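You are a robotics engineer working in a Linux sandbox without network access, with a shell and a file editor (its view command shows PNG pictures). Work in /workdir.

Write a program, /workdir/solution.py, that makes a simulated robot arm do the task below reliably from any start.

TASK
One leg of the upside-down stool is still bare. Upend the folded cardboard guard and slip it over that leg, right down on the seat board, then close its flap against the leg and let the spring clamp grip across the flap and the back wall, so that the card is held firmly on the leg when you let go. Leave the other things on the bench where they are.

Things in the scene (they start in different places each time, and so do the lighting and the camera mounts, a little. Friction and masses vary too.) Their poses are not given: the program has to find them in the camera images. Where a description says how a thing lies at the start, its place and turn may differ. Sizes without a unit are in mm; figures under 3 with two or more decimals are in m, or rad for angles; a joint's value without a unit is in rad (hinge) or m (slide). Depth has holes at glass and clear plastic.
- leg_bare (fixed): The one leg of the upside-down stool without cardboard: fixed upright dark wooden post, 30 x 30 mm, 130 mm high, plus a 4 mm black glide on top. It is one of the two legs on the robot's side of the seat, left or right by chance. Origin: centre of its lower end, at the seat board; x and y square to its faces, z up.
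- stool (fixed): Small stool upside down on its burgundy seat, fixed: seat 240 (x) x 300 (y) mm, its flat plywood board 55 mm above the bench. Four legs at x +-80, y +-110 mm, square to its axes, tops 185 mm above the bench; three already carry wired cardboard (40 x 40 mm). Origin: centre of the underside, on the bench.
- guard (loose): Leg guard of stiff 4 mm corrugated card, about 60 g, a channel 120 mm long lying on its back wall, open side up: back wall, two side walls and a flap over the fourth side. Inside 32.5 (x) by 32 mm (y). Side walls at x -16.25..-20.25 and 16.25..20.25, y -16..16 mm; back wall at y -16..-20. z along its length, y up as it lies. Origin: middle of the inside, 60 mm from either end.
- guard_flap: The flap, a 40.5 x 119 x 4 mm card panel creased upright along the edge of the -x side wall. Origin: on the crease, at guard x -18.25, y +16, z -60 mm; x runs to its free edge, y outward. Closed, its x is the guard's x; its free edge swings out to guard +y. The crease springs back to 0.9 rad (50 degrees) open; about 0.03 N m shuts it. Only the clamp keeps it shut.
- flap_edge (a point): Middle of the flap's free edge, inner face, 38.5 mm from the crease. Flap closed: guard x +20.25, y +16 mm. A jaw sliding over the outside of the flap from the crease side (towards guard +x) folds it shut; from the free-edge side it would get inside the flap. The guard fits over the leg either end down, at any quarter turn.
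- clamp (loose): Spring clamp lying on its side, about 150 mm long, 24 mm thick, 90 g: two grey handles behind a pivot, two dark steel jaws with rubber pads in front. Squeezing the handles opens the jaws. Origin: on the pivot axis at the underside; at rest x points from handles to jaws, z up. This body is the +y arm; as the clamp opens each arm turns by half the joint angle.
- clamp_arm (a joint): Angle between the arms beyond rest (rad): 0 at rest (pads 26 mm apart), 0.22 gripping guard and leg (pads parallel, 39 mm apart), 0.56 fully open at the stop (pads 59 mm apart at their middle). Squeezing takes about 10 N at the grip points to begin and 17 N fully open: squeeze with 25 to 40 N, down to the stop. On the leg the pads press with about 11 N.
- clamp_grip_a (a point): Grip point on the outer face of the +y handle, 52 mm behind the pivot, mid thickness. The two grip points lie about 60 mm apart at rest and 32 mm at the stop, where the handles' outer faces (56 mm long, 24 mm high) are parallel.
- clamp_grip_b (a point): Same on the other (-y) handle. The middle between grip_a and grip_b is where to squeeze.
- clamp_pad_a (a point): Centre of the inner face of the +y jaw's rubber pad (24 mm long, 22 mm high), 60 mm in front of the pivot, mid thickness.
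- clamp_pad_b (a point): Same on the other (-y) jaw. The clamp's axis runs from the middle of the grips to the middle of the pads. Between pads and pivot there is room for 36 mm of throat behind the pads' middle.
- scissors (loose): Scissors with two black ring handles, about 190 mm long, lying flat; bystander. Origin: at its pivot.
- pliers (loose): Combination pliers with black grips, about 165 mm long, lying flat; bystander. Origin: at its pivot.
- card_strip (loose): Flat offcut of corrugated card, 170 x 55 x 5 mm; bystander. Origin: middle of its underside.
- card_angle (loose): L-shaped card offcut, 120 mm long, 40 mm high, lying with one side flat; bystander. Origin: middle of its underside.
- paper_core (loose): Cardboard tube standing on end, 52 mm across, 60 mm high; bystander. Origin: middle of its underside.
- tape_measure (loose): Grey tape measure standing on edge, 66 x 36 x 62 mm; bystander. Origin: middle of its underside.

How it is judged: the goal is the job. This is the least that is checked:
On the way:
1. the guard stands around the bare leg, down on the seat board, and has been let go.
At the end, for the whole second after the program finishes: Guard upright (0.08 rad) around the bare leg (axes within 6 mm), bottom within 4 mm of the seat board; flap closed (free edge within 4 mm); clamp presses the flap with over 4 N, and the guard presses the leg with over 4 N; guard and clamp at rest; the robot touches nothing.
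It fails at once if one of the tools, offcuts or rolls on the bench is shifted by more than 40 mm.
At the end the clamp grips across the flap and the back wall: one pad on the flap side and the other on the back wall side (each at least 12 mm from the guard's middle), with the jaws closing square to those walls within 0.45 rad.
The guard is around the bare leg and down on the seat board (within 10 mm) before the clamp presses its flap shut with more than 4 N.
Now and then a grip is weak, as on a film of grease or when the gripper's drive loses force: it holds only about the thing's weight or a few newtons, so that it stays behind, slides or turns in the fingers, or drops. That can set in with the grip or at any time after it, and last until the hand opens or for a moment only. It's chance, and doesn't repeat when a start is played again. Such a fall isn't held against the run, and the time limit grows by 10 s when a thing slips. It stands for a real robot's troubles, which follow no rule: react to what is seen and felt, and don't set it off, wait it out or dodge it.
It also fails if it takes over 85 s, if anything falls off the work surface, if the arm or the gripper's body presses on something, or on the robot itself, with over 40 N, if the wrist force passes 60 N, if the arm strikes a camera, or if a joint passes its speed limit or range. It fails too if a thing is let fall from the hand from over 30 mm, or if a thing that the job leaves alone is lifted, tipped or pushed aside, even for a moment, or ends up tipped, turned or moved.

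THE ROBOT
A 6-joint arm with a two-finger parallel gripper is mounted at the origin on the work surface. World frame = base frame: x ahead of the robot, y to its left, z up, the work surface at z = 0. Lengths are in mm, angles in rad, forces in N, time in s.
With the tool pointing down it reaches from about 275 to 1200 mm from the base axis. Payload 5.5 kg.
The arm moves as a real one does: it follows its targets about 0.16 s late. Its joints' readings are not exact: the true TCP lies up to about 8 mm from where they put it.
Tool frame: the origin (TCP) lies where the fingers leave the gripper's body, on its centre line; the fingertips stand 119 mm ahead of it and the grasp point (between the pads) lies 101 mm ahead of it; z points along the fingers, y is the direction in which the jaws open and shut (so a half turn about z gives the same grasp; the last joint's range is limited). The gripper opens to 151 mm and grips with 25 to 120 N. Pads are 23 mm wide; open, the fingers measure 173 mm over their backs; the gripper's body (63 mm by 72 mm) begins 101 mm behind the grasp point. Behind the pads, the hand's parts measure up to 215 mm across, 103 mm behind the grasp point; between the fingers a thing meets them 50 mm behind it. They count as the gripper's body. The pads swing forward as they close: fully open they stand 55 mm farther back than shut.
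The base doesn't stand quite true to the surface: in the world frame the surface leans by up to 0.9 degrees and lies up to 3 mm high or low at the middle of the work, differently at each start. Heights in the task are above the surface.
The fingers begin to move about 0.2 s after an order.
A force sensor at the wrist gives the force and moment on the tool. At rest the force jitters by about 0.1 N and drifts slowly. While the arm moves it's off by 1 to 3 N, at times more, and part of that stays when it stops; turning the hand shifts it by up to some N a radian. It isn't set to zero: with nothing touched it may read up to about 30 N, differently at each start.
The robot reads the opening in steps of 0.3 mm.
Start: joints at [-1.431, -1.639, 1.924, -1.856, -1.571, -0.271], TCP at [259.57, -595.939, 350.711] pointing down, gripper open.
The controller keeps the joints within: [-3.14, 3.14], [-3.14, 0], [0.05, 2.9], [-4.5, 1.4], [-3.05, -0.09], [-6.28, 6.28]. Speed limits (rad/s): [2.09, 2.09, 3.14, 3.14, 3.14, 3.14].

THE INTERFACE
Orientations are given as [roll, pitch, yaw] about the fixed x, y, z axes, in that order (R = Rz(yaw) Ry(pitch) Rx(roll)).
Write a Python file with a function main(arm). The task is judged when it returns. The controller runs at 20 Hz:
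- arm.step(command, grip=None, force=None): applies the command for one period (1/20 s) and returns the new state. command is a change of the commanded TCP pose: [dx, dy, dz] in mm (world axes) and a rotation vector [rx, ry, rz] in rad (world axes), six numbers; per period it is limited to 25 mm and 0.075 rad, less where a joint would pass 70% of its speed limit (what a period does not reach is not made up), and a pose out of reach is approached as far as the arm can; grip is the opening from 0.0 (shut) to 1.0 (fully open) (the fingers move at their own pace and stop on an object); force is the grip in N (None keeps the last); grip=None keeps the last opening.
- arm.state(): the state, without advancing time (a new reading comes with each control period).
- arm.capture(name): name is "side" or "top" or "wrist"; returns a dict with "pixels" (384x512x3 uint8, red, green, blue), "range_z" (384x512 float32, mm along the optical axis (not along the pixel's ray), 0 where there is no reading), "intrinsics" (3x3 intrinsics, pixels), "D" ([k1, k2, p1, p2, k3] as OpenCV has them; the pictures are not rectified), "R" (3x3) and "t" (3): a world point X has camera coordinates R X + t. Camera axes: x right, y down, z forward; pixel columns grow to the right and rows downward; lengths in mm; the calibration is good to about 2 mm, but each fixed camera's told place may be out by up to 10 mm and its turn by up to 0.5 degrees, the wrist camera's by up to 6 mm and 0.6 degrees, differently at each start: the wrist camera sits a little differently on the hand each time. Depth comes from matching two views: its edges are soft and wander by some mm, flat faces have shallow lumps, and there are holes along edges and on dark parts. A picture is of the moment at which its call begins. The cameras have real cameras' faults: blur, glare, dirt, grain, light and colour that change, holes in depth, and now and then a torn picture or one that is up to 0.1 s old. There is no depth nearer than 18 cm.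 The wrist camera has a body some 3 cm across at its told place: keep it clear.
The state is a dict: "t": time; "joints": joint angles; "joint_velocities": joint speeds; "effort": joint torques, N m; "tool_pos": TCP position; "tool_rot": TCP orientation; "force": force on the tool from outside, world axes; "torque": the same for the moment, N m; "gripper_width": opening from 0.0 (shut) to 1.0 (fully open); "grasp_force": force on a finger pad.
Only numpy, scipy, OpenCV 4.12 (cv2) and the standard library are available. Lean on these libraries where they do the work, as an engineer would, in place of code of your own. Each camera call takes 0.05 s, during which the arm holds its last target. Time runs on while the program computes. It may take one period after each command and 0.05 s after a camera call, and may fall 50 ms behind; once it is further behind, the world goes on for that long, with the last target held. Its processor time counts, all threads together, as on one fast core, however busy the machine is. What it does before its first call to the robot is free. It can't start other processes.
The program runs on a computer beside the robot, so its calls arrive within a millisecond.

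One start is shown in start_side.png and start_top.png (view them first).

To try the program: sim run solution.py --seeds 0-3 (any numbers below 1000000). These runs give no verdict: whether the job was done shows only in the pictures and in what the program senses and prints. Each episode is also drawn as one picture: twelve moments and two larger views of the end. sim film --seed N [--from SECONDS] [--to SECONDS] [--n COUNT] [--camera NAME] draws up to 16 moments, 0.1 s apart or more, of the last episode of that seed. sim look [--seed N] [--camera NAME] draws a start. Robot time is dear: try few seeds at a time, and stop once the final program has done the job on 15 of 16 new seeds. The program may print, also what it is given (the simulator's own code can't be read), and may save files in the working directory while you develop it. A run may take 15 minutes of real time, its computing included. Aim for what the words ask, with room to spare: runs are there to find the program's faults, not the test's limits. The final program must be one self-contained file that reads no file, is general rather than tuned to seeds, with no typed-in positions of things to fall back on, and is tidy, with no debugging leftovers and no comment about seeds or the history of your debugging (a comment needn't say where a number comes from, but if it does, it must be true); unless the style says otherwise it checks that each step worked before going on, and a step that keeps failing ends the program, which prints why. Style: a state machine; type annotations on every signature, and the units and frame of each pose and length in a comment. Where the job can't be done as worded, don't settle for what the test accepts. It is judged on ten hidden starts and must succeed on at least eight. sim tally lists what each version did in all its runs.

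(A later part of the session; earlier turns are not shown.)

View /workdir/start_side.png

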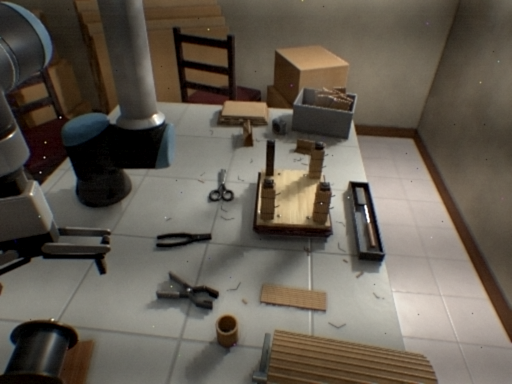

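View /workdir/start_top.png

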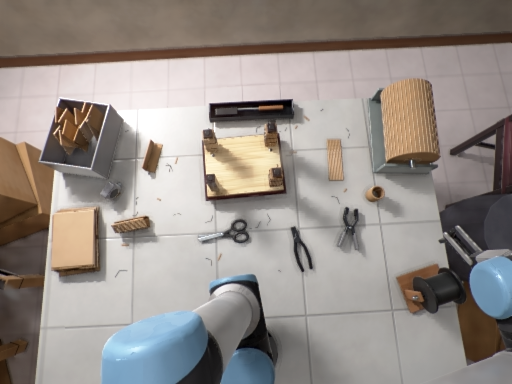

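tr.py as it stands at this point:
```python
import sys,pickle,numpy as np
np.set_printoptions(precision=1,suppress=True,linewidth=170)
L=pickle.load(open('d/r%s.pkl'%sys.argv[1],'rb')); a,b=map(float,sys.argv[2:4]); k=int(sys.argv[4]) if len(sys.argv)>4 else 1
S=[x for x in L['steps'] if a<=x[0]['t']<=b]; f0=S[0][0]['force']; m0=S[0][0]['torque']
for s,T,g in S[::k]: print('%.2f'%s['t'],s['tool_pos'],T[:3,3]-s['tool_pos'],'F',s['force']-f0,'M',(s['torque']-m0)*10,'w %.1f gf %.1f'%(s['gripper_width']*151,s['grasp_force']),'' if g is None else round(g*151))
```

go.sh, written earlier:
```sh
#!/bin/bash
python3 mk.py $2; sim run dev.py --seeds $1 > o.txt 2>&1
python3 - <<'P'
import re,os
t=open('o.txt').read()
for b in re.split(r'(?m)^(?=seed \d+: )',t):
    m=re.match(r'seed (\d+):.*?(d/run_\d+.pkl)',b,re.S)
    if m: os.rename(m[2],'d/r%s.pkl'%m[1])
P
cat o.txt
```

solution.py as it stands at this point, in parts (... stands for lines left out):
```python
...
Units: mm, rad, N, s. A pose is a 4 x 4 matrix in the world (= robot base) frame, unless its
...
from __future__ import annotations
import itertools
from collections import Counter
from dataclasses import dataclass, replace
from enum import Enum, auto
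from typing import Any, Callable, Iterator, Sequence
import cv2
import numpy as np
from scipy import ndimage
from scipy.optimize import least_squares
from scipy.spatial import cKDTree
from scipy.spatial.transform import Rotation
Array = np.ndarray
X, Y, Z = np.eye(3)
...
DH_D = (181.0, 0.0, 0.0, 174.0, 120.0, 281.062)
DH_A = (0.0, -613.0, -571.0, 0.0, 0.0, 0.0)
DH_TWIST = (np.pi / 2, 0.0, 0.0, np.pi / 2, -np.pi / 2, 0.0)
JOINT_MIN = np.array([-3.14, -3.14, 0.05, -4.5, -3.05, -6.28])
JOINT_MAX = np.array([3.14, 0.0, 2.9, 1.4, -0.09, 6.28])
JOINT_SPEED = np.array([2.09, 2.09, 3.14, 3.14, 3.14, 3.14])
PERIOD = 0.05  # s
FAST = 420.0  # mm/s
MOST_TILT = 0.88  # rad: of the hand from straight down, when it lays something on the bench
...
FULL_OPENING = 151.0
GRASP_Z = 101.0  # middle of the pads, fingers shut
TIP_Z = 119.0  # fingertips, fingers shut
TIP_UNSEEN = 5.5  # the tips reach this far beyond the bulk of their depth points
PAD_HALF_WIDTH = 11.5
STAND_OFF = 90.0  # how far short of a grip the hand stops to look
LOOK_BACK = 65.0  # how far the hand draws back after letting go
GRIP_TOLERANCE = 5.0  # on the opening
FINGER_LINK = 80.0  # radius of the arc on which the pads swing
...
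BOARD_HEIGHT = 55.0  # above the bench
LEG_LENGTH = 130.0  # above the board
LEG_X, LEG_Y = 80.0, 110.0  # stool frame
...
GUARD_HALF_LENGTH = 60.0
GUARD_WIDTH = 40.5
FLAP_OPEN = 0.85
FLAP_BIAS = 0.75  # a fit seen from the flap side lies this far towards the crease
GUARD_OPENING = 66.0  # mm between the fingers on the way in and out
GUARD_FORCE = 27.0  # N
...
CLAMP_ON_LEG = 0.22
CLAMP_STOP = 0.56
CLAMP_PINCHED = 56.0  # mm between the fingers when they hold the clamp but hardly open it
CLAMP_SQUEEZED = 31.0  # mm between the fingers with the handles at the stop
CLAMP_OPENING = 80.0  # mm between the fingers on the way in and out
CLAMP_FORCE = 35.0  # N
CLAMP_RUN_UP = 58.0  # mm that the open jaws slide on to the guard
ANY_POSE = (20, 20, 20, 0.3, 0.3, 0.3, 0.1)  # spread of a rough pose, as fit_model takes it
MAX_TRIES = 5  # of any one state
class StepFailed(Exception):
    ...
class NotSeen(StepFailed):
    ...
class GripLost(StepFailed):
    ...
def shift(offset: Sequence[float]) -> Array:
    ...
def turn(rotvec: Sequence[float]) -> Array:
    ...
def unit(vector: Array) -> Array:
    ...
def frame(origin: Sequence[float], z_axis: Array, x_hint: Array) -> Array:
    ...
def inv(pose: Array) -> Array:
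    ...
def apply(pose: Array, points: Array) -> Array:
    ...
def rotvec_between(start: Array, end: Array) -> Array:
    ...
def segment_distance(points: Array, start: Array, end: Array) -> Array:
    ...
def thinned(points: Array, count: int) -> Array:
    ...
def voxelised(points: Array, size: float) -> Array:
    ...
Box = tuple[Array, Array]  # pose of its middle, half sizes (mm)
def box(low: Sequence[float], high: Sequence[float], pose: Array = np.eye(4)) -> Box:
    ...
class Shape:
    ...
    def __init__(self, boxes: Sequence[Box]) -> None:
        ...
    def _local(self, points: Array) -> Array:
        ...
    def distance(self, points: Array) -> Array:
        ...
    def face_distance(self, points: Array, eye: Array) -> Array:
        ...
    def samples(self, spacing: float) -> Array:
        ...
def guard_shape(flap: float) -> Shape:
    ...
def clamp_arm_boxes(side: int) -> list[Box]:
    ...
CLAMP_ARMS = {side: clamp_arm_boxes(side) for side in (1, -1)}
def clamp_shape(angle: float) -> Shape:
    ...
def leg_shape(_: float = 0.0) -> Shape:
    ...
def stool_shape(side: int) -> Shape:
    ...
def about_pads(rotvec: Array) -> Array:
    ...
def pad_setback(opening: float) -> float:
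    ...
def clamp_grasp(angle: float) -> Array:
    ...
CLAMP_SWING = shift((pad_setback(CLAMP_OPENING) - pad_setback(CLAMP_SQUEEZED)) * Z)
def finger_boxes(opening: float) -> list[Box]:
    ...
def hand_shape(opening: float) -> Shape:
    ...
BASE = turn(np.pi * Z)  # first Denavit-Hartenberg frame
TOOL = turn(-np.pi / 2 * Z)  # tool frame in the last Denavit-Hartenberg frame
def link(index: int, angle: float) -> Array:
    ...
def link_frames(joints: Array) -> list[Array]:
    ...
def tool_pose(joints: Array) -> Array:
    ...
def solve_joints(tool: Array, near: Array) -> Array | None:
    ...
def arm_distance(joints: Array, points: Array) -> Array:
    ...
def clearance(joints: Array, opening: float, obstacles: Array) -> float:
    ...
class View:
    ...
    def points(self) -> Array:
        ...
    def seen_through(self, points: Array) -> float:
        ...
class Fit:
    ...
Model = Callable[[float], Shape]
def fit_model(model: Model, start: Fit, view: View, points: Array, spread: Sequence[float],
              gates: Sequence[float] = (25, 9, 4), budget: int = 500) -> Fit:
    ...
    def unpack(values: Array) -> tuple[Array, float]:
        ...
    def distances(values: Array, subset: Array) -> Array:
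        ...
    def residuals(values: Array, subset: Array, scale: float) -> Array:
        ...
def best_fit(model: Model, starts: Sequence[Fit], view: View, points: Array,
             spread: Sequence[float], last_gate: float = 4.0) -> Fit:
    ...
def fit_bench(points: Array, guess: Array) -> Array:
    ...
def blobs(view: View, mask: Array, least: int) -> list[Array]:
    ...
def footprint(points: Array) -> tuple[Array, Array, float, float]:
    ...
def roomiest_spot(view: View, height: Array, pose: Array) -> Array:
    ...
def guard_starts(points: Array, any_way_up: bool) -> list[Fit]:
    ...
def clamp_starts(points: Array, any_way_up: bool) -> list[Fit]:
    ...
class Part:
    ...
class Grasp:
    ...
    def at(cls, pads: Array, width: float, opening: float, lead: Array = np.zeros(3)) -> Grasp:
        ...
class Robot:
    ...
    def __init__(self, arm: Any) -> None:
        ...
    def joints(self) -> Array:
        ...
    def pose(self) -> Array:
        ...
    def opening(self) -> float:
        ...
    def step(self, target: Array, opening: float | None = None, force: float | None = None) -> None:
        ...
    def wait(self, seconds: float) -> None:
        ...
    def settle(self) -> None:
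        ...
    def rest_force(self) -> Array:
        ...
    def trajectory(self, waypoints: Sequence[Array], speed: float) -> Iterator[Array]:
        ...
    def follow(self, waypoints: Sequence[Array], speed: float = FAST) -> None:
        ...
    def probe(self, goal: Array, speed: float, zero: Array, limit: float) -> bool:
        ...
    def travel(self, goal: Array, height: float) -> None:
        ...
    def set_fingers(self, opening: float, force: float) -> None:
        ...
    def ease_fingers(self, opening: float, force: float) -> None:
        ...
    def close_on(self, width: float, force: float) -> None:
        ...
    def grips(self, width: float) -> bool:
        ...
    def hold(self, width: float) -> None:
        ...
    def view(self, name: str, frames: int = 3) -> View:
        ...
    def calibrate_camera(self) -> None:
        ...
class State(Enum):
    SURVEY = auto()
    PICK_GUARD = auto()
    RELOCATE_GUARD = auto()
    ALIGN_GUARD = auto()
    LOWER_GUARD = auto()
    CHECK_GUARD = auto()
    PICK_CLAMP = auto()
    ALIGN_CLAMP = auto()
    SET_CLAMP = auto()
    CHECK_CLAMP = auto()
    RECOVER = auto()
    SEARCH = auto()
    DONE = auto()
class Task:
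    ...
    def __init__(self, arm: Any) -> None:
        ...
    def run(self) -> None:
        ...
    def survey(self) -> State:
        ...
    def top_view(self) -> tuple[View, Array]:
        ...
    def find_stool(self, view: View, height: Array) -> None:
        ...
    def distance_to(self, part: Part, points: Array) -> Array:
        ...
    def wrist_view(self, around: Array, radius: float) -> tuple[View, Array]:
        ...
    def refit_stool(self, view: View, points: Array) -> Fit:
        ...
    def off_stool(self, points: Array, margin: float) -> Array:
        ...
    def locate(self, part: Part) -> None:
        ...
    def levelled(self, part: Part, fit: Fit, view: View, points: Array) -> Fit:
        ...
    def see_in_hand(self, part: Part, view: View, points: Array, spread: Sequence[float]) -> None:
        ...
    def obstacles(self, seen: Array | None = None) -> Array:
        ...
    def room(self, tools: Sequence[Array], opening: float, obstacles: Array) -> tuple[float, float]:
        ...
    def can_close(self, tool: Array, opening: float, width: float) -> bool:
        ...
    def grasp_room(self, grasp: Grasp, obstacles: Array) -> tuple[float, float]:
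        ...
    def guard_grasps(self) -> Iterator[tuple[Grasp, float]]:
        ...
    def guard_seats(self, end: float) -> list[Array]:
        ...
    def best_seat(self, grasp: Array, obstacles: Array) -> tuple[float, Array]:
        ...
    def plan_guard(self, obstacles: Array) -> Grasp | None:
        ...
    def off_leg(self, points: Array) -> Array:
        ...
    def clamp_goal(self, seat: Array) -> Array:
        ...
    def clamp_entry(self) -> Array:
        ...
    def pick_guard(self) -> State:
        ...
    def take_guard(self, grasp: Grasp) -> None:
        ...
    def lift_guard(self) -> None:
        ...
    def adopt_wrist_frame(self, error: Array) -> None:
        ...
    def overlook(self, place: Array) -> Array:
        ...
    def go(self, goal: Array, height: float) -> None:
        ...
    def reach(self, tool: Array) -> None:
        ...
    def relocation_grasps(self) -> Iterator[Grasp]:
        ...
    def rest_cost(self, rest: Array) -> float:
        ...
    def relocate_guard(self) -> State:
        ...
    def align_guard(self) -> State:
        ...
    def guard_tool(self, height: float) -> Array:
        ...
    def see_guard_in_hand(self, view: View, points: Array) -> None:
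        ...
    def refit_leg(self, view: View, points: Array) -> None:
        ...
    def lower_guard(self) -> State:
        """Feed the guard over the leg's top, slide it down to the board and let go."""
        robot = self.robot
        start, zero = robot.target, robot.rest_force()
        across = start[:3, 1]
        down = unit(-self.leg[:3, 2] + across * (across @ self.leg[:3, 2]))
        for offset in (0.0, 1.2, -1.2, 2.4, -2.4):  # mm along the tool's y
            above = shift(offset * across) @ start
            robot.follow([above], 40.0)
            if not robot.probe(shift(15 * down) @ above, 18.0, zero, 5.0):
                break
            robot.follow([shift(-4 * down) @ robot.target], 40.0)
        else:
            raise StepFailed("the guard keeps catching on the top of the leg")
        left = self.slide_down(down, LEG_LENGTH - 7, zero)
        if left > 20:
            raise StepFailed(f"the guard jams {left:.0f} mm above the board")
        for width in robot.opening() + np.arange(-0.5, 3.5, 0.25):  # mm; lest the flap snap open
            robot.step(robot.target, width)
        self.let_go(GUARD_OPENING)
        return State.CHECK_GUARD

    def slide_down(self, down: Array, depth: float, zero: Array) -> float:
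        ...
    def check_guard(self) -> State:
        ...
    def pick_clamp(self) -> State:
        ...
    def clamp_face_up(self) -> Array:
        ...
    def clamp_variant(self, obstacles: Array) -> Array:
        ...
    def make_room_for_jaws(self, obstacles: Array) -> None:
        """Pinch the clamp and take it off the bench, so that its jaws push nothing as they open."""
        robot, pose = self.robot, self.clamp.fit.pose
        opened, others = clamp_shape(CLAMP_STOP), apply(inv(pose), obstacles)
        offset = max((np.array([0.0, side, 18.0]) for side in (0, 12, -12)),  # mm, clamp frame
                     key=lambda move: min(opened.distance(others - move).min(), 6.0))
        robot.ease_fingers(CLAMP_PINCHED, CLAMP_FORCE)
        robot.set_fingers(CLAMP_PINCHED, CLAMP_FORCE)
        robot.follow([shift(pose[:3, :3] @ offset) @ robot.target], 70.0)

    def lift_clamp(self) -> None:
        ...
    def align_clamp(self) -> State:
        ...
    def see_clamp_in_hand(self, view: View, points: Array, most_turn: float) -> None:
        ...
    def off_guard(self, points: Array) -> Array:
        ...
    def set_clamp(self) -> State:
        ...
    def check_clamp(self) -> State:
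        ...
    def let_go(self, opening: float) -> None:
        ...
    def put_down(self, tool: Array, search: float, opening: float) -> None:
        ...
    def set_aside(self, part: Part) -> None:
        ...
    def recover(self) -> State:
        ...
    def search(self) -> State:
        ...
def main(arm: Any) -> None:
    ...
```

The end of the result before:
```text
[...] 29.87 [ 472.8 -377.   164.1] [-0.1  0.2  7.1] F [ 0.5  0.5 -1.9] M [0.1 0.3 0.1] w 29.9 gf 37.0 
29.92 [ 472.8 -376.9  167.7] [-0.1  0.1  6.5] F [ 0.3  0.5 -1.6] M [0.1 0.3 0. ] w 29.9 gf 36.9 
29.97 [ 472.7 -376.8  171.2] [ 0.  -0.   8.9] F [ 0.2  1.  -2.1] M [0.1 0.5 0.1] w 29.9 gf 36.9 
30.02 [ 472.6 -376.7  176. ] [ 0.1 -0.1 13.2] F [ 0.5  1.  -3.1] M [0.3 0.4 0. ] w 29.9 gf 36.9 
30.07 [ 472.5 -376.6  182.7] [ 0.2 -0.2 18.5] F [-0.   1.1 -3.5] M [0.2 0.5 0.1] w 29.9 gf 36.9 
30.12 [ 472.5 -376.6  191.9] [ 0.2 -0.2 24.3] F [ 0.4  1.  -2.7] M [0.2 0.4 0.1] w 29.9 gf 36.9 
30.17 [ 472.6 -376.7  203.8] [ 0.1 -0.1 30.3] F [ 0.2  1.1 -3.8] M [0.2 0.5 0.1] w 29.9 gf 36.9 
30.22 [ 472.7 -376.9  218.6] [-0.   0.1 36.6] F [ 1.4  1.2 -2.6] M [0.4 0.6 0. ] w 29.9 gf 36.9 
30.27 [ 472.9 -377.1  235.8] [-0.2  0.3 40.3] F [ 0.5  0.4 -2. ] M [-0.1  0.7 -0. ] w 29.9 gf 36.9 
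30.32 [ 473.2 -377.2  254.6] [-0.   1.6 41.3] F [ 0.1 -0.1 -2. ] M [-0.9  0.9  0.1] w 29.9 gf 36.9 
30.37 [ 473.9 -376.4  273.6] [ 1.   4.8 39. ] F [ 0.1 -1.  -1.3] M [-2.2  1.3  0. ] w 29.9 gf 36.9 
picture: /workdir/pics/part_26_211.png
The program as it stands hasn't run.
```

```bash
cd /workdir && sim tally | tail -3; sim film --seed 209 --from 17.3 --to 18.4 --n 12 --camera wrist; sim film --seed 206 --from 17.5 --to 18.6 --n 12 --camera wrist; python3 tr.py 211 19.4 21.0; python3 -c "
import cv2,numpy as np
R=[]
for f in ('pics/part_27_209.png','pics/part_28_206.png'):
    im=cv2.imread(f); print(im.shape)
    L=[cv2.resize(im[225*(i//4)+35:225*(i//4)+175,300*(i%4)+105:300*(i%4)+195],None,fx=2.6,fy=2.4,interpolation=cv2.INTER_CUBIC) for i in range(12)]
    R+=[np.hstack(L[:6]),np.hstack(L[6:])]
cv2.imwrite('v.png',np.vstack(R))"
```

View /workdir/v.png

```text
version 26, solution.py: 16 runs, on seeds 200-215; peak wrist force 18 N, highest fall 0 mm, largest shift of a thing to be left alone 2 mm
version 27, dev.py: 1 runs, on seeds 211; peak wrist force 17 N, highest fall 0 mm, largest shift of a thing to be left alone 0 mm
The program as it stands hasn't run.
picture: /workdir/pics/part_27_209.png
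picture: /workdir/pics/part_28_206.png
19.41 [ 549.  -134.   220.2] [ 0.3 -0.2 -0.5] F [0. 0. 0.] M [0. 0. 0.] w 40.2 gf 28.5 
19.46 [ 549.  -134.   219.9] [ 0.3 -0.2 -0.5] F [ 0.3 -0.1 -0.2] M [-0.1 -0.2 -0.2] w 40.2 gf 28.5 
19.51 [ 548.9 -134.   219.6] [ 0.3 -0.2 -0.5] F [0.5 0.2 0.2] M [-0.1 -0.4 -0.3] w 40.2 gf 28.4 
19.56 [ 548.9 -134.   219.3] [ 0.3 -0.2 -0.5] F [0.4 0.2 0.5] M [ 1.4 -0.6 -0.5] w 40.2 gf 28.5 
19.61 [ 549.  -134.   219.1] [ 0.2 -0.1 -0.6] F [-0.2  0.1  7.1] M [17.   0.9  1. ] w 40.2 gf 29.2 
19.66 [ 549.1 -134.   219. ] [ 0.1 -0.1 -0.8] F [-0.5 -0.5 11.1] M [26.6  2.4  2.5] w 40.2 gf 29.8 
19.71 [ 549.1 -134.   219.1] [-0.1  0.1  0.1] F [-0.3 -0.4  9.4] M [22.2  1.4  1.7] w 40.2 gf 29.7 40
19.76 [ 549.  -134.   219.1] [-0.  0.  0.] F [0.4 0.  6.5] M [15.4 -0.9 -0.3] w 40.2 gf 29.2 40
19.81 [ 549.  -134.   219.2] [ 0. -0. -0.] F [ 1.  -0.1  4.8] M [11.4 -2.6 -1.6] w 40.2 gf 29.0 40
19.86 [ 548.9 -133.9  219.2] [ 0.1 -0.  -0. ] F [ 1.1 -0.1  3.9] M [ 9.2 -3.7 -2.6] w 40.2 gf 28.8 40
19.91 [ 548.9 -133.9  219.2] [ 0.1 -0.1 -0. ] F [1.3 0.1 3.3] M [ 8.  -4.3 -3.1] w 40.2 gf 28.7 41
19.96 [ 548.9 -133.9  219.2] [ 0.1 -0.1 -0.1] F [1.5 0.1 3.2] M [ 7.4 -4.6 -3.4] w 40.2 gf 28.7 41
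20.01 [ 548.9 -133.9  219.2] [ 0.1 -0.1 -0.1] F [1.4 0.1 3.1] M [ 7.1 -4.9 -3.5] w 40.2 gf 28.7 41
20.06 [ 548.9 -133.9  219.2] [ 0.1 -0.1 -0.1] F [1.3 0.1 3.1] M [ 7.  -4.9 -3.6] w 40.2 gf 28.6 41
20.11 [ 548.9 -133.9  219.2] [ 0.1 -0.1 -0. ] F [ 2.1 -0.2  0.8] M [ 0.5 -7.3 -5.5] w 40.8 gf 15.3 42
20.16 [ 548.9 -133.9  219.1] [ 0.1 -0.1  0. ] F [ 2.3 -0.2  0.3] M [-0.6 -7.8 -6.2] w 41.1 gf 12.3 42
20.21 [ 548.9 -133.9  219.1] [ 0.1 -0.1  0. ] F [ 2.7 -0.   0.2] M [-0.7 -8.8 -7.1] w 41.1 gf 9.6 42
20.26 [ 548.9 -133.9  219.1] [ 0.1 -0.1  0. ] F [2.9 0.  0.2] M [-1.1 -9.5 -7.6] w 41.4 gf 7.4 42
20.31 [ 548.9 -133.9  219.1] [ 0.1 -0.   0. ] F [ 3.1 -0.1 -0.2] M [ -2.3 -10.   -7.9] w 41.7 gf 5.4 43
20.36 [ 548.9 -133.9  219.1] [ 0.1 -0.   0. ] F [ 3.2 -0.3 -0.6] M [ -3.5 -10.4  -8.4] w 42.0 gf 3.8 43
20.41 [ 548.9 -133.9  219.1] [ 0.1 -0.   0. ] F [ 3.4 -0.2 -1.1] M [ -4.5 -10.8  -8.7] w 42.0 gf 2.4 43
20.46 [ 548.9 -133.9  219.1] [ 0.1 -0.   0. ] F [ 3.7 -0.2 -1. ] M [ -4.3 -11.9  -9.5] w 42.4 gf 1.2 43
20.51 [ 548.9 -134.   219.1] [ 0. -0.  0.] F [ 4.1 -0.2 -0.8] M [ -3.6 -13.3 -10.5] w 42.7 gf 0.3 66
20.56 [ 549.  -134.   219.1] [ 0. -0.  0.] F [ 4.  -0.4 -0.8] M [ -3.9 -13.8 -10.9] w 43.0 gf 0.0 66
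20.61 [ 549.  -134.   219.2] [ 0. -0. -0.] F [ 4.  -0.3 -1. ] M [ -3.9 -13.8 -10.9] w 43.3 gf 0.0 66
20.66 [ 549.  -134.   219.2] [-0. -0. -0.] F [ 3.9 -0.3 -0.9] M [ -4.2 -13.7 -10.8] w 43.3 gf 0.0 66
20.71 [ 549.  -134.   219.2] [ 0. -0. -0.] F [ 3.9 -0.3 -0.9] M [ -4.1 -13.5 -10.7] w 49.8 gf 0.0 66
20.76 [ 549.  -134.   219.1] [ 0. -0. -0.] F [ 4.  -0.3 -0.9] M [ -4.1 -13.6 -10.8] w 57.6 gf 0.0 66
20.81 [ 549.  -134.   219.2] [-0. -0. -0.] F [ 3.9 -0.6 -0.9] M [ -4.  -13.5 -10.7] w 65.1 gf 0.0 66
20.86 [ 549.  -134.   219.2] [ 0.  0. -0.] F [ 4.  -0.3 -1.1] M [ -4.  -13.6 -10.7] w 66.0 gf 0.0 66
20.91 [ 549.  -134.   219.2] [ 0.  0. -0.] F [ 4.2 -0.3 -0.9] M [ -4.1 -13.6 -10.7] w 66.0 gf 0.0 66
20.96 [ 549.  -134.   219.2] [ 0.  0. -0.] F [ 3.9 -0.4 -1. ] M [ -4.  -13.5 -10.8] w 66.0 gf 0.0 66
(675, 1200, 3)
(675, 1200, 3)
```

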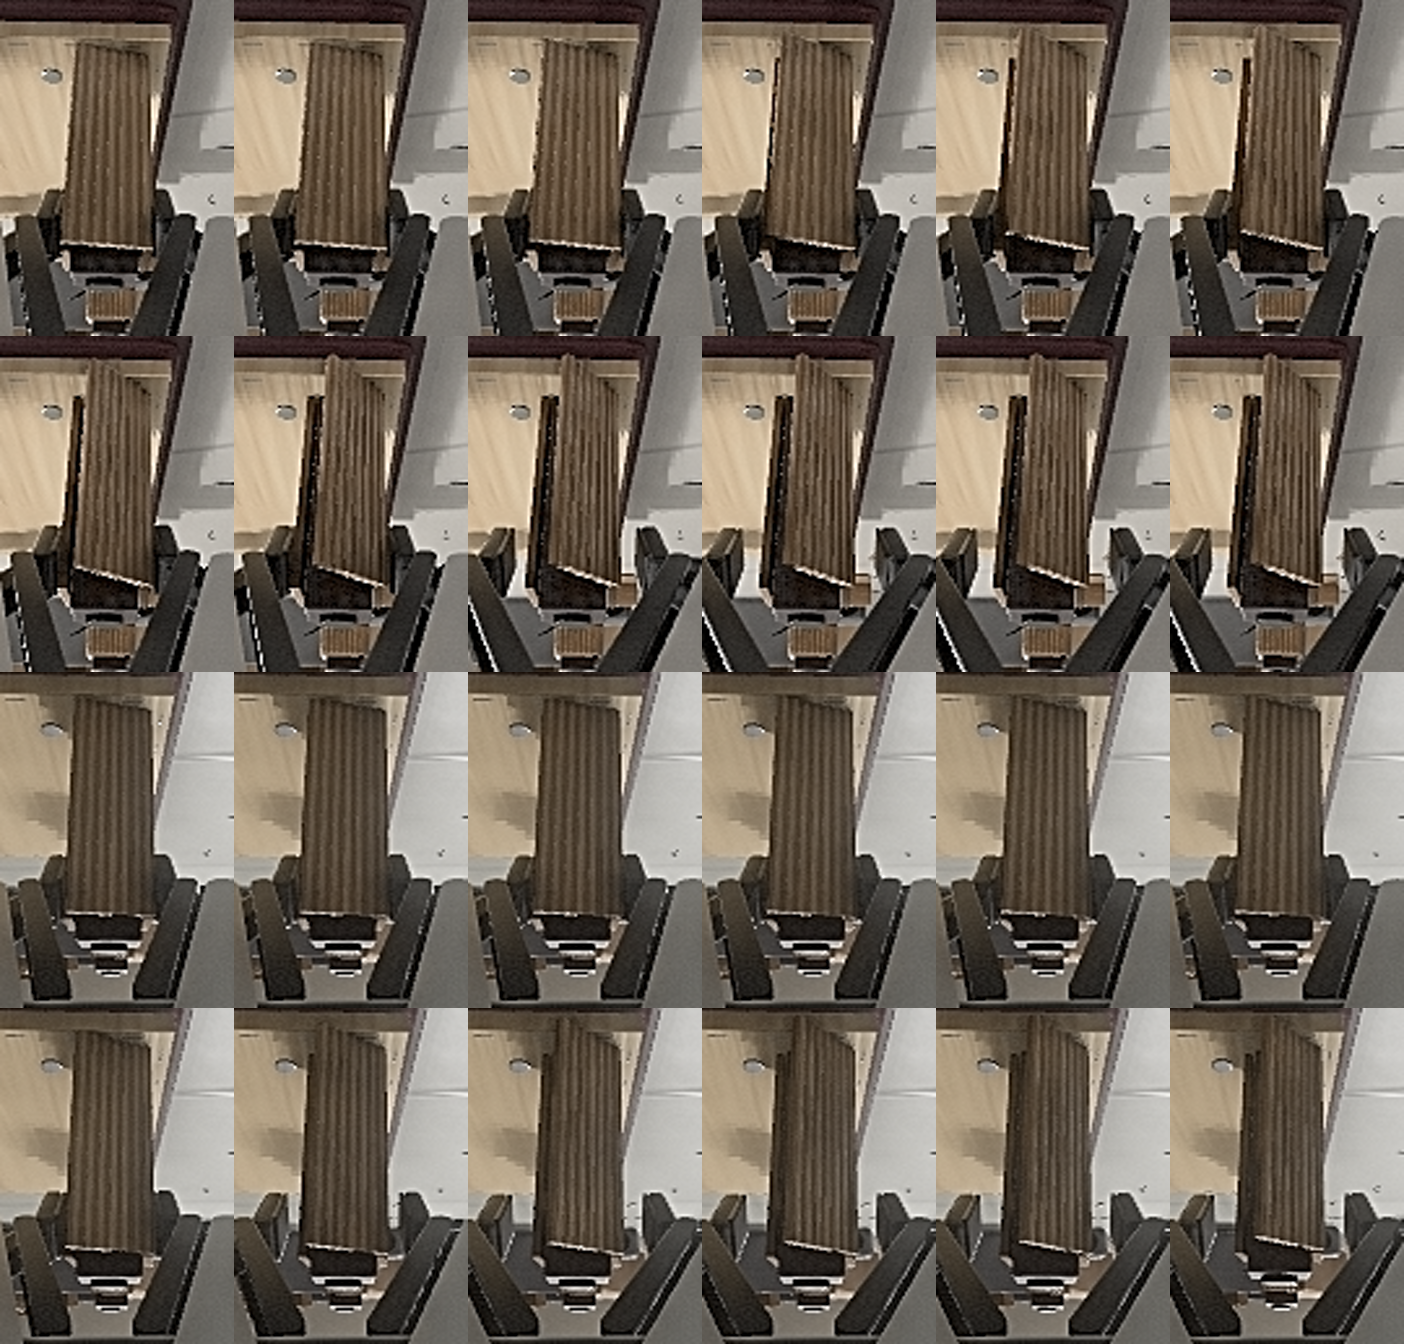

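```bash
cd /workdir && sed -i 's/np.arange(-0.5, 3.5, 0.25)/np.arange(0.0, 6.5, 0.25)/; s/np.array(\[0.0, side, 18.0\])/np.array([0.0, side, 22.0])/' solution.py && ./go.sh 206,209 | grep -v "lambda\|leg_shape"; sim tally | tail -2
```

```text
seed 206: ran (59.34 s, 2.84 s of it while the program computed)
  peaks (forces smoothed over 0.04 s; joint_speed as a share of its limit): {'wrist_N': 13.93, 'joint_speed': 0.46}
  printed:
      0.0 s  SURVEY
      0.9 s  PICK_GUARD
          fit guard_shape d [-0.53  6.34 -8.35] deg [ 1.67 -0.21  1.15] j 0.81 n 4356 q 0.99
          fit guard_shape d [-0.1   0.28  0.1 ] deg [0.06 0.02 0.08] j 0.84 n 4349 q 0.99
      6.9 s  ALIGN_GUARD
          fit guard_shape d [-1.34 -0.67 -0.08] deg [ 0.12 -0.63  0.11] j 0.25 n 8781 q 1.00
          fit guard_shape d [-0.43  0.05  1.22] deg [ 0.04 -0.34  0.13] j 0.25 n 8844 q 1.00
     11.3 s  LOWER_GUARD
     19.2 s  CHECK_GUARD
          fit guard_shape d [  0.28 -11.36  -0.09] deg [0.06 0.04 0.11] j 0.83 n 4224 q 0.99
     19.7 s  CHECK_GUARD failed: the guard does not stand round the leg
     19.7 s  RECOVER
     20.5 s  SEARCH
          fit guard_shape d [-2.48 -0.55 -0.54] deg [ 1.46 -1.43 -5.64] j 0.98 n 41 q 0.92
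     22.6 s  PICK_GUARD
          fit guard_shape d [ 0.19  4.75 -9.55] deg [ 0.82 -0.74 12.7 ] j 0.83 n 2715 q 1.00
          fit guard_shape d [-0.03  0.01 -0.03] deg [0.02 0.06 0.19] j 0.83 n 2716 q 1.00
     30.1 s  ALIGN_GUARD
          fit guard_shape d [-0.72 -0.19  0.07] deg [-0.48  0.13  0.01] j 0.22 n 8161 q 1.00
          fit guard_shape d [-0.41 -0.17  1.45] deg [ 0.11 -0.49  0.04] j 0.22 n 8190 q 1.00
     32.6 s  LOWER_GUARD
     39.3 s  CHECK_GUARD
          fit guard_shape d [-0.19 -5.41 -0.11] deg [ 0.13 -0.2  -1.74] j 0.83 n 3977 q 1.00
    Guard 5 mm off the leg's axis, 0 mm over the board.
     39.8 s  PICK_CLAMP
          fit clamp_shape d [ -2.58 -14.31  -0.49] deg [-0.42  0.36  0.49] j 0.00 n 2911 q 0.98
          fit clamp_shape d [ 0.21  0.37 -0.21] deg [ 0.09  0.6  -0.21] j 0.00 n 2911 q 0.98
     48.5 s  ALIGN_CLAMP
          fit clamp_shape d [ 1.23 -0.52 -0.73] deg [-0.13  1.04 -0.07] j 0.58 n 5723 q 0.97
          fit clamp_shape d [-0.05 -0.01 -0.01] deg [-0.12 -0.06  0.1 ] j 0.57 n 5703 q 0.97
     52.9 s  SET_CLAMP
     56.6 s  CHECK_CLAMP
          fit clamp_shape d [-3.69  1.06 -1.24] deg [-0.05  0.03 -0.54] j 0.23 n 1852 q 0.98
    Flap shut; clamp open by 0.23 rad, askew by 0.01 rad, its pads at (1, 0, 1) mm in the guard.
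    Done: the guard is clamped on the leg.
    cam [1.73 0.61 2.92] top [ 4.88 -6.86 -6.42] t 57.5833
    d/run_1799221557165.pkl
seed 209: ran (37.93 s, 1.18 s of it while the program computed)
  peaks (forces smoothed over 0.04 s; joint_speed as a share of its limit): {'wrist_N': 16.93, 'joint_speed': 0.51}
  printed:
      0.0 s  SURVEY
      0.8 s  PICK_GUARD
          fit guard_shape d [ -1.3   -6.   -18.85] deg [ 1.44 -0.2  -0.72] j 0.81 n 4038 q 1.00
          fit guard_shape d [0.01 0.49 0.09] deg [0.05 0.05 0.08] j 0.83 n 4028 q 0.99
      7.0 s  ALIGN_GUARD
          fit guard_shape d [-0.98 -0.88 -0.85] deg [ 0.26 -1.09  0.2 ] j 0.25 n 8402 q 1.00
          fit guard_shape d [-0.47 -0.    1.57] deg [ 0.09 -0.39  0.13] j 0.25 n 8418 q 1.00
     11.3 s  LOWER_GUARD
     19.1 s  CHECK_GUARD
          fit guard_shape d [ 1.68 -7.86 -0.09] deg [ 0.09 -0.16  4.33] j 0.84 n 4294 q 0.99
    Guard 8 mm off the leg's axis, 0 mm over the board.
     19.5 s  PICK_CLAMP
          fit clamp_shape d [ 8.16 -5.93  5.76] deg [-1.01  1.16  0.08] j 0.01 n 3282 q 0.98
          fit clamp_shape d [ 0.46 -0.07 -0.03] deg [0.06 0.69 0.04] j 0.01 n 3252 q 0.98
     27.5 s  ALIGN_CLAMP
          fit clamp_shape d [ 0.29 -0.31 -0.66] deg [-0.03  0.89  0.08] j 0.57 n 5929 q 0.98
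          fit clamp_shape d [ 0.08  0.04 -0.18] deg [0.   0.04 0.08] j 0.57 n 5796 q 0.97
     31.7 s  SET_CLAMP
     35.4 s  CHECK_CLAMP
          fit clamp_shape d [-3.97  0.88 -0.74] deg [-0.12  0.15 -0.91] j 0.22 n 1868 q 0.98
    Flap shut; clamp open by 0.22 rad, askew by 0.01 rad, its pads at (1, 1, 1) mm in the guard.
    Done: the guard is clamped on the leg.
    cam [-0.02 -0.58 -1.28] top [ 10.22 -15.67   5.82] t 36.3167
    d/run_1799221518049.pkl
seed 206 drawn, picture: /workdir/pics/film_106_206.png
seed 209 drawn, picture: /workdir/pics/film_106_209.png
2 run
version 28, dev.py: 2 runs, on seeds 206,209; peak wrist force 17 N, highest fall 0 mm, largest shift of a thing to be left alone 0 mm
The program as it stands hasn't run.
```

```bash
cd /workdir && sed -i 's/np.arange(0.0, 6.5, 0.25)/np.arange(-0.5, 3.5, 0.25)/' solution.py && diff v26.py solution.py; awk 'length>100' solution.py; md5sum solution.py; sim run solution.py --seeds 300-315 > f3.txt; grep -v " s  [A-Z_]*$\|printed\|drawn" f3.txt | sed 's/(forces smoothed.*limit)//'; sim tally | tail -2; tail -2 f3.txt
```

```text
68a69
> CLAMP_PINCHED = 56.0  # mm between the fingers when they hold the clamp but hardly open it
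1310c1311,1312
<         variant = self.clamp_variant(self.obstacles(self.surroundings))
---
>         obstacles = self.obstacles(self.surroundings)
>         variant = self.clamp_variant(obstacles)
1316a1319,1320
>         if apply(inv(self.bench), clamp.fit.pose[:3, 3])[2] < 15:
>             self.make_room_for_jaws(obstacles)
1337a1342,1351
> 
>     def make_room_for_jaws(self, obstacles: Array) -> None:
>         """Pinch the clamp and take it off the bench, so that its jaws push nothing as they open."""
>         robot, pose = self.robot, self.clamp.fit.pose
>         opened, others = clamp_shape(CLAMP_STOP), apply(inv(pose), obstacles)
>         offset = max((np.array([0.0, side, 22.0]) for side in (0, 12, -12)),  # mm, clamp frame
>                      key=lambda move: min(opened.distance(others - move).min(), 6.0))
>         robot.ease_fingers(CLAMP_PINCHED, CLAMP_FORCE)
>         robot.set_fingers(CLAMP_PINCHED, CLAMP_FORCE)
>         robot.follow([shift(pose[:3, :3] @ offset) @ robot.target], 70.0)
510552bac802521334aa63c3696ccef3  solution.py
seed 300: ran (39.3 s, 1.9 s of it while the program computed)
  peaks : {'wrist_N': 10.0, 'joint_speed': 0.4}
    Guard 1 mm off the leg's axis, 0 mm over the board.
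    Flap shut; clamp open by 0.23 rad, askew by -0.01 rad, its pads at (1, -1, -1) mm in the guard.
    Done: the guard is clamped on the leg.
seed 301: ran (40.31 s, 1.56 s of it while the program computed)
  peaks : {'wrist_N': 11.91, 'joint_speed': 0.41}
    Guard 2 mm off the leg's axis, 0 mm over the board.
    Flap shut; clamp open by 0.23 rad, askew by 0.00 rad, its pads at (2, 0, -2) mm in the guard.
    Done: the guard is clamped on the leg.
seed 302: ran (37.81 s, 1.81 s of it while the program computed)
  peaks : {'wrist_N': 11.13, 'joint_speed': 0.46}
    Guard 3 mm off the leg's axis, 0 mm over the board.
    Flap shut; clamp open by 0.23 rad, askew by 0.01 rad, its pads at (2, 0, -1) mm in the guard.
    Done: the guard is clamped on the leg.
seed 303: ran (40.7 s, 2.2 s of it while the program computed)
  peaks : {'wrist_N': 16.33, 'joint_speed': 0.46}
    Guard 1 mm off the leg's axis, 0 mm over the board.
    Flap shut; clamp open by 0.22 rad, askew by 0.01 rad, its pads at (2, 1, 1) mm in the guard.
    Done: the guard is clamped on the leg.
seed 304: ran (78.45 s, 4.4 s of it while the program computed)
  peaks : {'wrist_N': 10.98, 'joint_speed': 0.57}
     20.0 s  CHECK_GUARD failed: the guard does not stand round the leg
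     27.4 s  PICK_GUARD failed: the wrist camera does not show the guard
     35.2 s  PICK_GUARD failed: the wrist camera does not show the guard
    Guard 1 mm off the leg's axis, -0 mm over the board.
    Flap shut; clamp open by 0.23 rad, askew by 0.01 rad, its pads at (2, 1, 0) mm in the guard.
    Done: the guard is clamped on the leg.
seed 305: ran (42.13 s, 1.82 s of it while the program computed)
  peaks : {'wrist_N': 9.38, 'joint_speed': 0.4}
    Guard 2 mm off the leg's axis, 0 mm over the board.
    Flap shut; clamp open by 0.23 rad, askew by 0.01 rad, its pads at (1, 0, -1) mm in the guard.
    Done: the guard is clamped on the leg.
seed 306: ran (40.2 s, 1.95 s of it while the program computed)
  peaks : {'wrist_N': 13.98, 'joint_speed': 0.42}
    Guard 2 mm off the leg's axis, -0 mm over the board.
    Flap shut; clamp open by 0.23 rad, askew by 0.01 rad, its pads at (-0, 0, 0) mm in the guard.
    Done: the guard is clamped on the leg.
seed 307: ran (37.94 s, 1.84 s of it while the program computed)
  peaks : {'wrist_N': 9.98, 'joint_speed': 0.48}
    Guard 2 mm off the leg's axis, 0 mm over the board.
    Flap shut; clamp open by 0.22 rad, askew by 0.01 rad, its pads at (4, 1, -1) mm in the guard.
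    Done: the guard is clamped on the leg.
seed 308: ran (43.92 s, 1.62 s of it while the program computed)
  peaks : {'wrist_N': 7.52, 'joint_speed': 0.46}
    Guard 3 mm off the leg's axis, -0 mm over the board.
    Flap shut; clamp open by 0.23 rad, askew by 0.04 rad, its pads at (2, 0, 1) mm in the guard.
    Done: the guard is clamped on the leg.
seed 309: ran (37.81 s, 1.76 s of it while the program computed)
  peaks : {'wrist_N': 15.18, 'joint_speed': 0.46}
    Guard 3 mm off the leg's axis, 1 mm over the board.
    Flap shut; clamp open by 0.23 rad, askew by -0.00 rad, its pads at (-0, 1, -2) mm in the guard.
    Done: the guard is clamped on the leg.
seed 310: ran (44.38 s, 1.68 s of it while the program computed)
  peaks : {'wrist_N': 8.72, 'joint_speed': 0.38}
    Guard 2 mm off the leg's axis, -0 mm over the board.
    Flap shut; clamp open by 0.22 rad, askew by 0.04 rad, its pads at (3, -0, 0) mm in the guard.
    Done: the guard is clamped on the leg.
seed 311: ran (38.5 s, 1.6 s of it while the program computed)
  peaks : {'wrist_N': 13.33, 'joint_speed': 0.45}
    Guard 2 mm off the leg's axis, 0 mm over the board.
    Flap shut; clamp open by 0.24 rad, askew by 0.03 rad, its pads at (2, 0, -1) mm in the guard.
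    Done: the guard is clamped on the leg.
seed 312: ran (38.23 s, 1.63 s of it while the program computed)
  peaks : {'wrist_N': 14.79, 'joint_speed': 0.48}
    Guard 2 mm off the leg's axis, -0 mm over the board.
    Flap shut; clamp open by 0.21 rad, askew by 0.01 rad, its pads at (2, 1, 1) mm in the guard.
    Done: the guard is clamped on the leg.
seed 313: ran (39.55 s, 1.55 s of it while the program computed)
  peaks : {'wrist_N': 11.6, 'joint_speed': 0.46}
    Guard 2 mm off the leg's axis, 1 mm over the board.
    Flap shut; clamp open by 0.22 rad, askew by -0.00 rad, its pads at (1, 0, -2) mm in the guard.
    Done: the guard is clamped on the leg.
seed 314: ran (39.2 s, 1.75 s of it while the program computed)
  peaks : {'wrist_N': 9.68, 'joint_speed': 0.46}
    Guard 2 mm off the leg's axis, -0 mm over the board.
    Flap shut; clamp open by 0.23 rad, askew by 0.05 rad, its pads at (3, 1, 0) mm in the guard.
    Done: the guard is clamped on the leg.
seed 315: ran (39.23 s, 1.68 s of it while the program computed)
  peaks : {'wrist_N': 13.97, 'joint_speed': 0.46}
    Guard 2 mm off the leg's axis, 0 mm over the board.
    Flap shut; clamp open by 0.22 rad, askew by 0.00 rad, its pads at (-1, 0, -1) mm in the guard.
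    Done: the guard is clamped on the leg.
16 run
version 28, dev.py: 2 runs, on seeds 206,209; peak wrist force 17 N, highest fall 0 mm, largest shift of a thing to be left alone 0 mm
version 29, solution.py as it stands: 16 runs, on seeds 300-315; peak wrist force 16 N, highest fall 0 mm, largest shift of a thing to be left alone 0 mm
seed 315 drawn, picture: /workdir/pics/film_122_315.png
16 run
```

```bash
cd /workdir && grep -A28 "^seed 304: " f3.txt; sim film --seed 304 --from 17.5 --to 47.5 --n 16 --camera wrist; python3 -c "
import cv2,glob,numpy as np
W=[]
for s in range(300,316):
    im=cv2.imread(f'pics/film_122_{s}.png')
    w=im[720:990,170:430].copy(); w=cv2.resize(w,None,fx=1.2,fy=1.2); cv2.putText(w,str(s),(4,20),0,.7,(0,255,255),2); W.append(w)
cv2.imwrite('ends.png',np.vstack([np.hstack(W[i:i+4]) for i in range(0,16,4)]))"; cp $(ls -t pics/part_*_304.png | head -1) v.png
```

View /workdir/ends.png

View /workdir/v.png

```text
seed 304: ran (78.45 s, 4.4 s of it while the program computed)
  peaks (forces smoothed over 0.04 s; joint_speed as a share of its limit): {'wrist_N': 10.98, 'joint_speed': 0.57}
  printed:
      0.0 s  SURVEY
      0.9 s  PICK_GUARD
      7.2 s  ALIGN_GUARD
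     11.9 s  LOWER_GUARD
     19.5 s  CHECK_GUARD
     20.0 s  CHECK_GUARD failed: the guard does not stand round the leg
     20.0 s  RECOVER
     20.9 s  SEARCH
     23.6 s  PICK_GUARD
     27.4 s  PICK_GUARD failed: the wrist camera does not show the guard
     27.4 s  RECOVER
     28.2 s  SEARCH
     31.4 s  PICK_GUARD
     35.2 s  PICK_GUARD failed: the wrist camera does not show the guard
     35.2 s  RECOVER
     36.0 s  SEARCH
     39.2 s  PICK_GUARD
     49.2 s  ALIGN_GUARD
     52.9 s  LOWER_GUARD
     59.4 s  CHECK_GUARD
    Guard 1 mm off the leg's axis, -0 mm over the board.
     60.0 s  PICK_CLAMP
     68.2 s  ALIGN_CLAMP
     72.2 s  SET_CLAMP
     75.8 s  CHECK_CLAMP
    Flap shut; clamp open by 0.23 rad, askew by 0.01 rad, its pads at (2, 1, 0) mm in the guard.
picture: /workdir/pics/part_29_304.png
```

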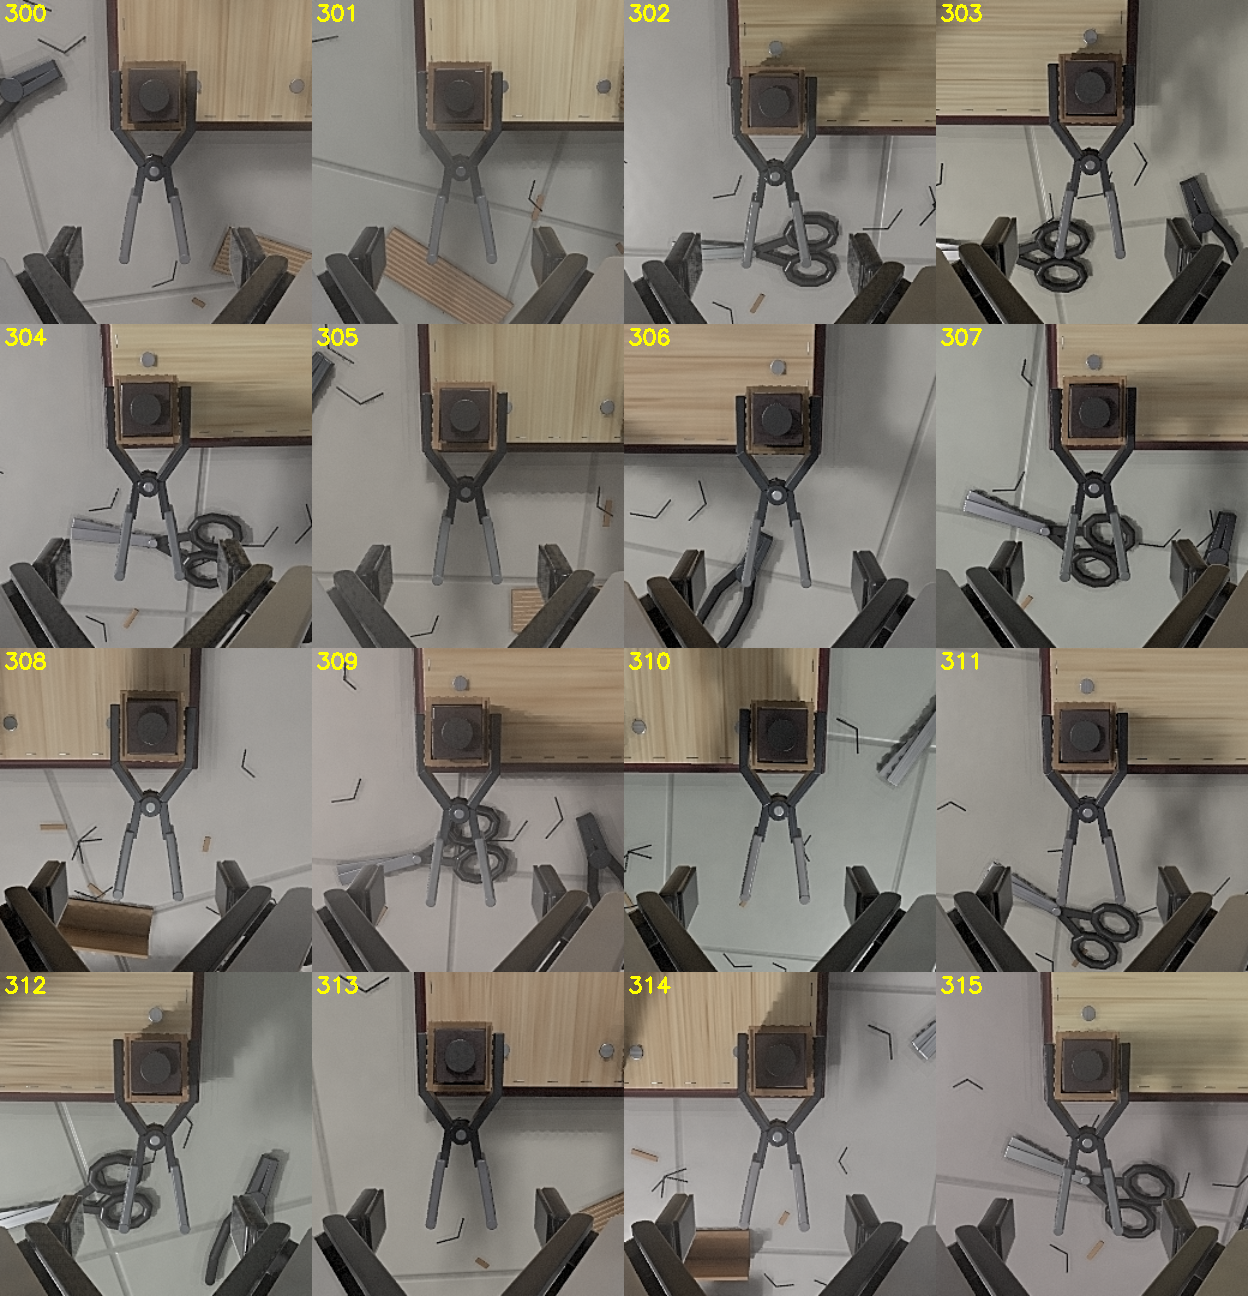

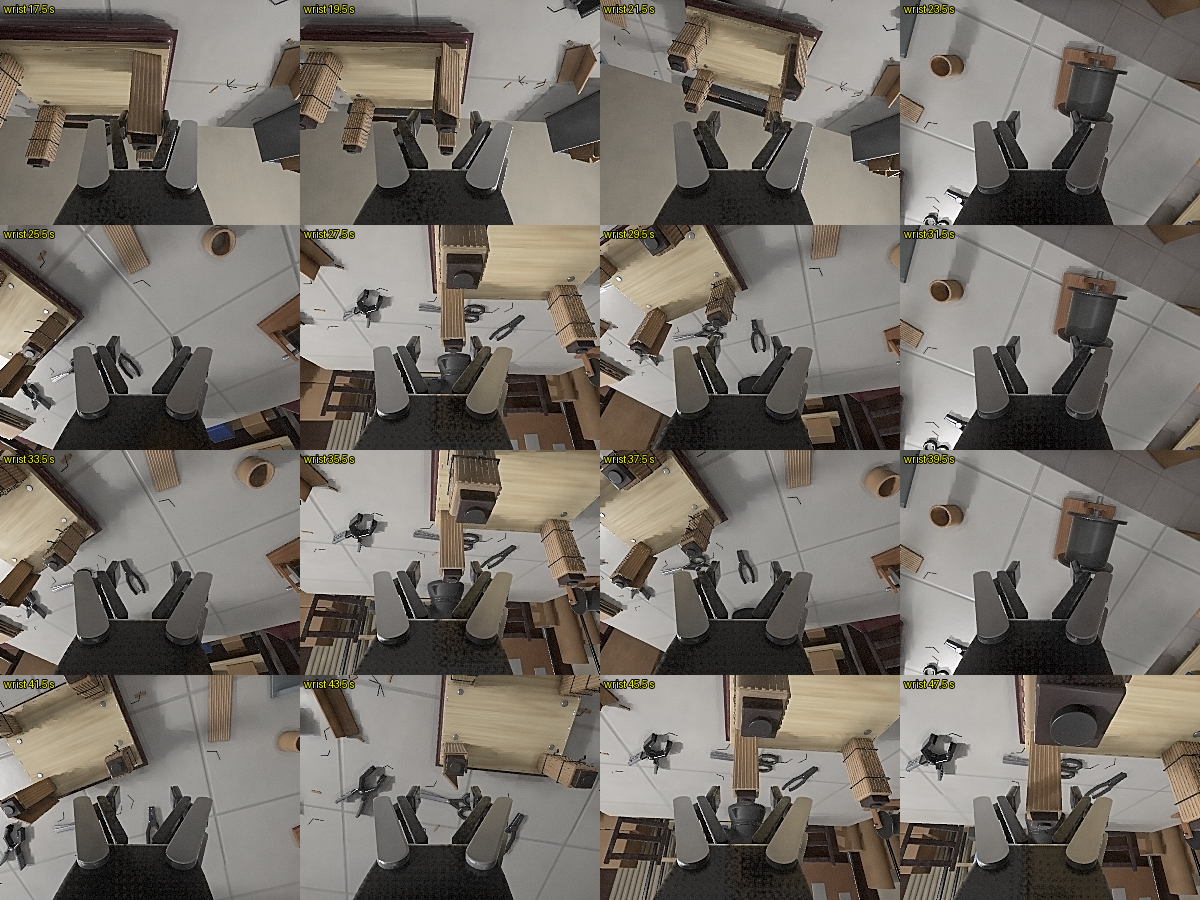

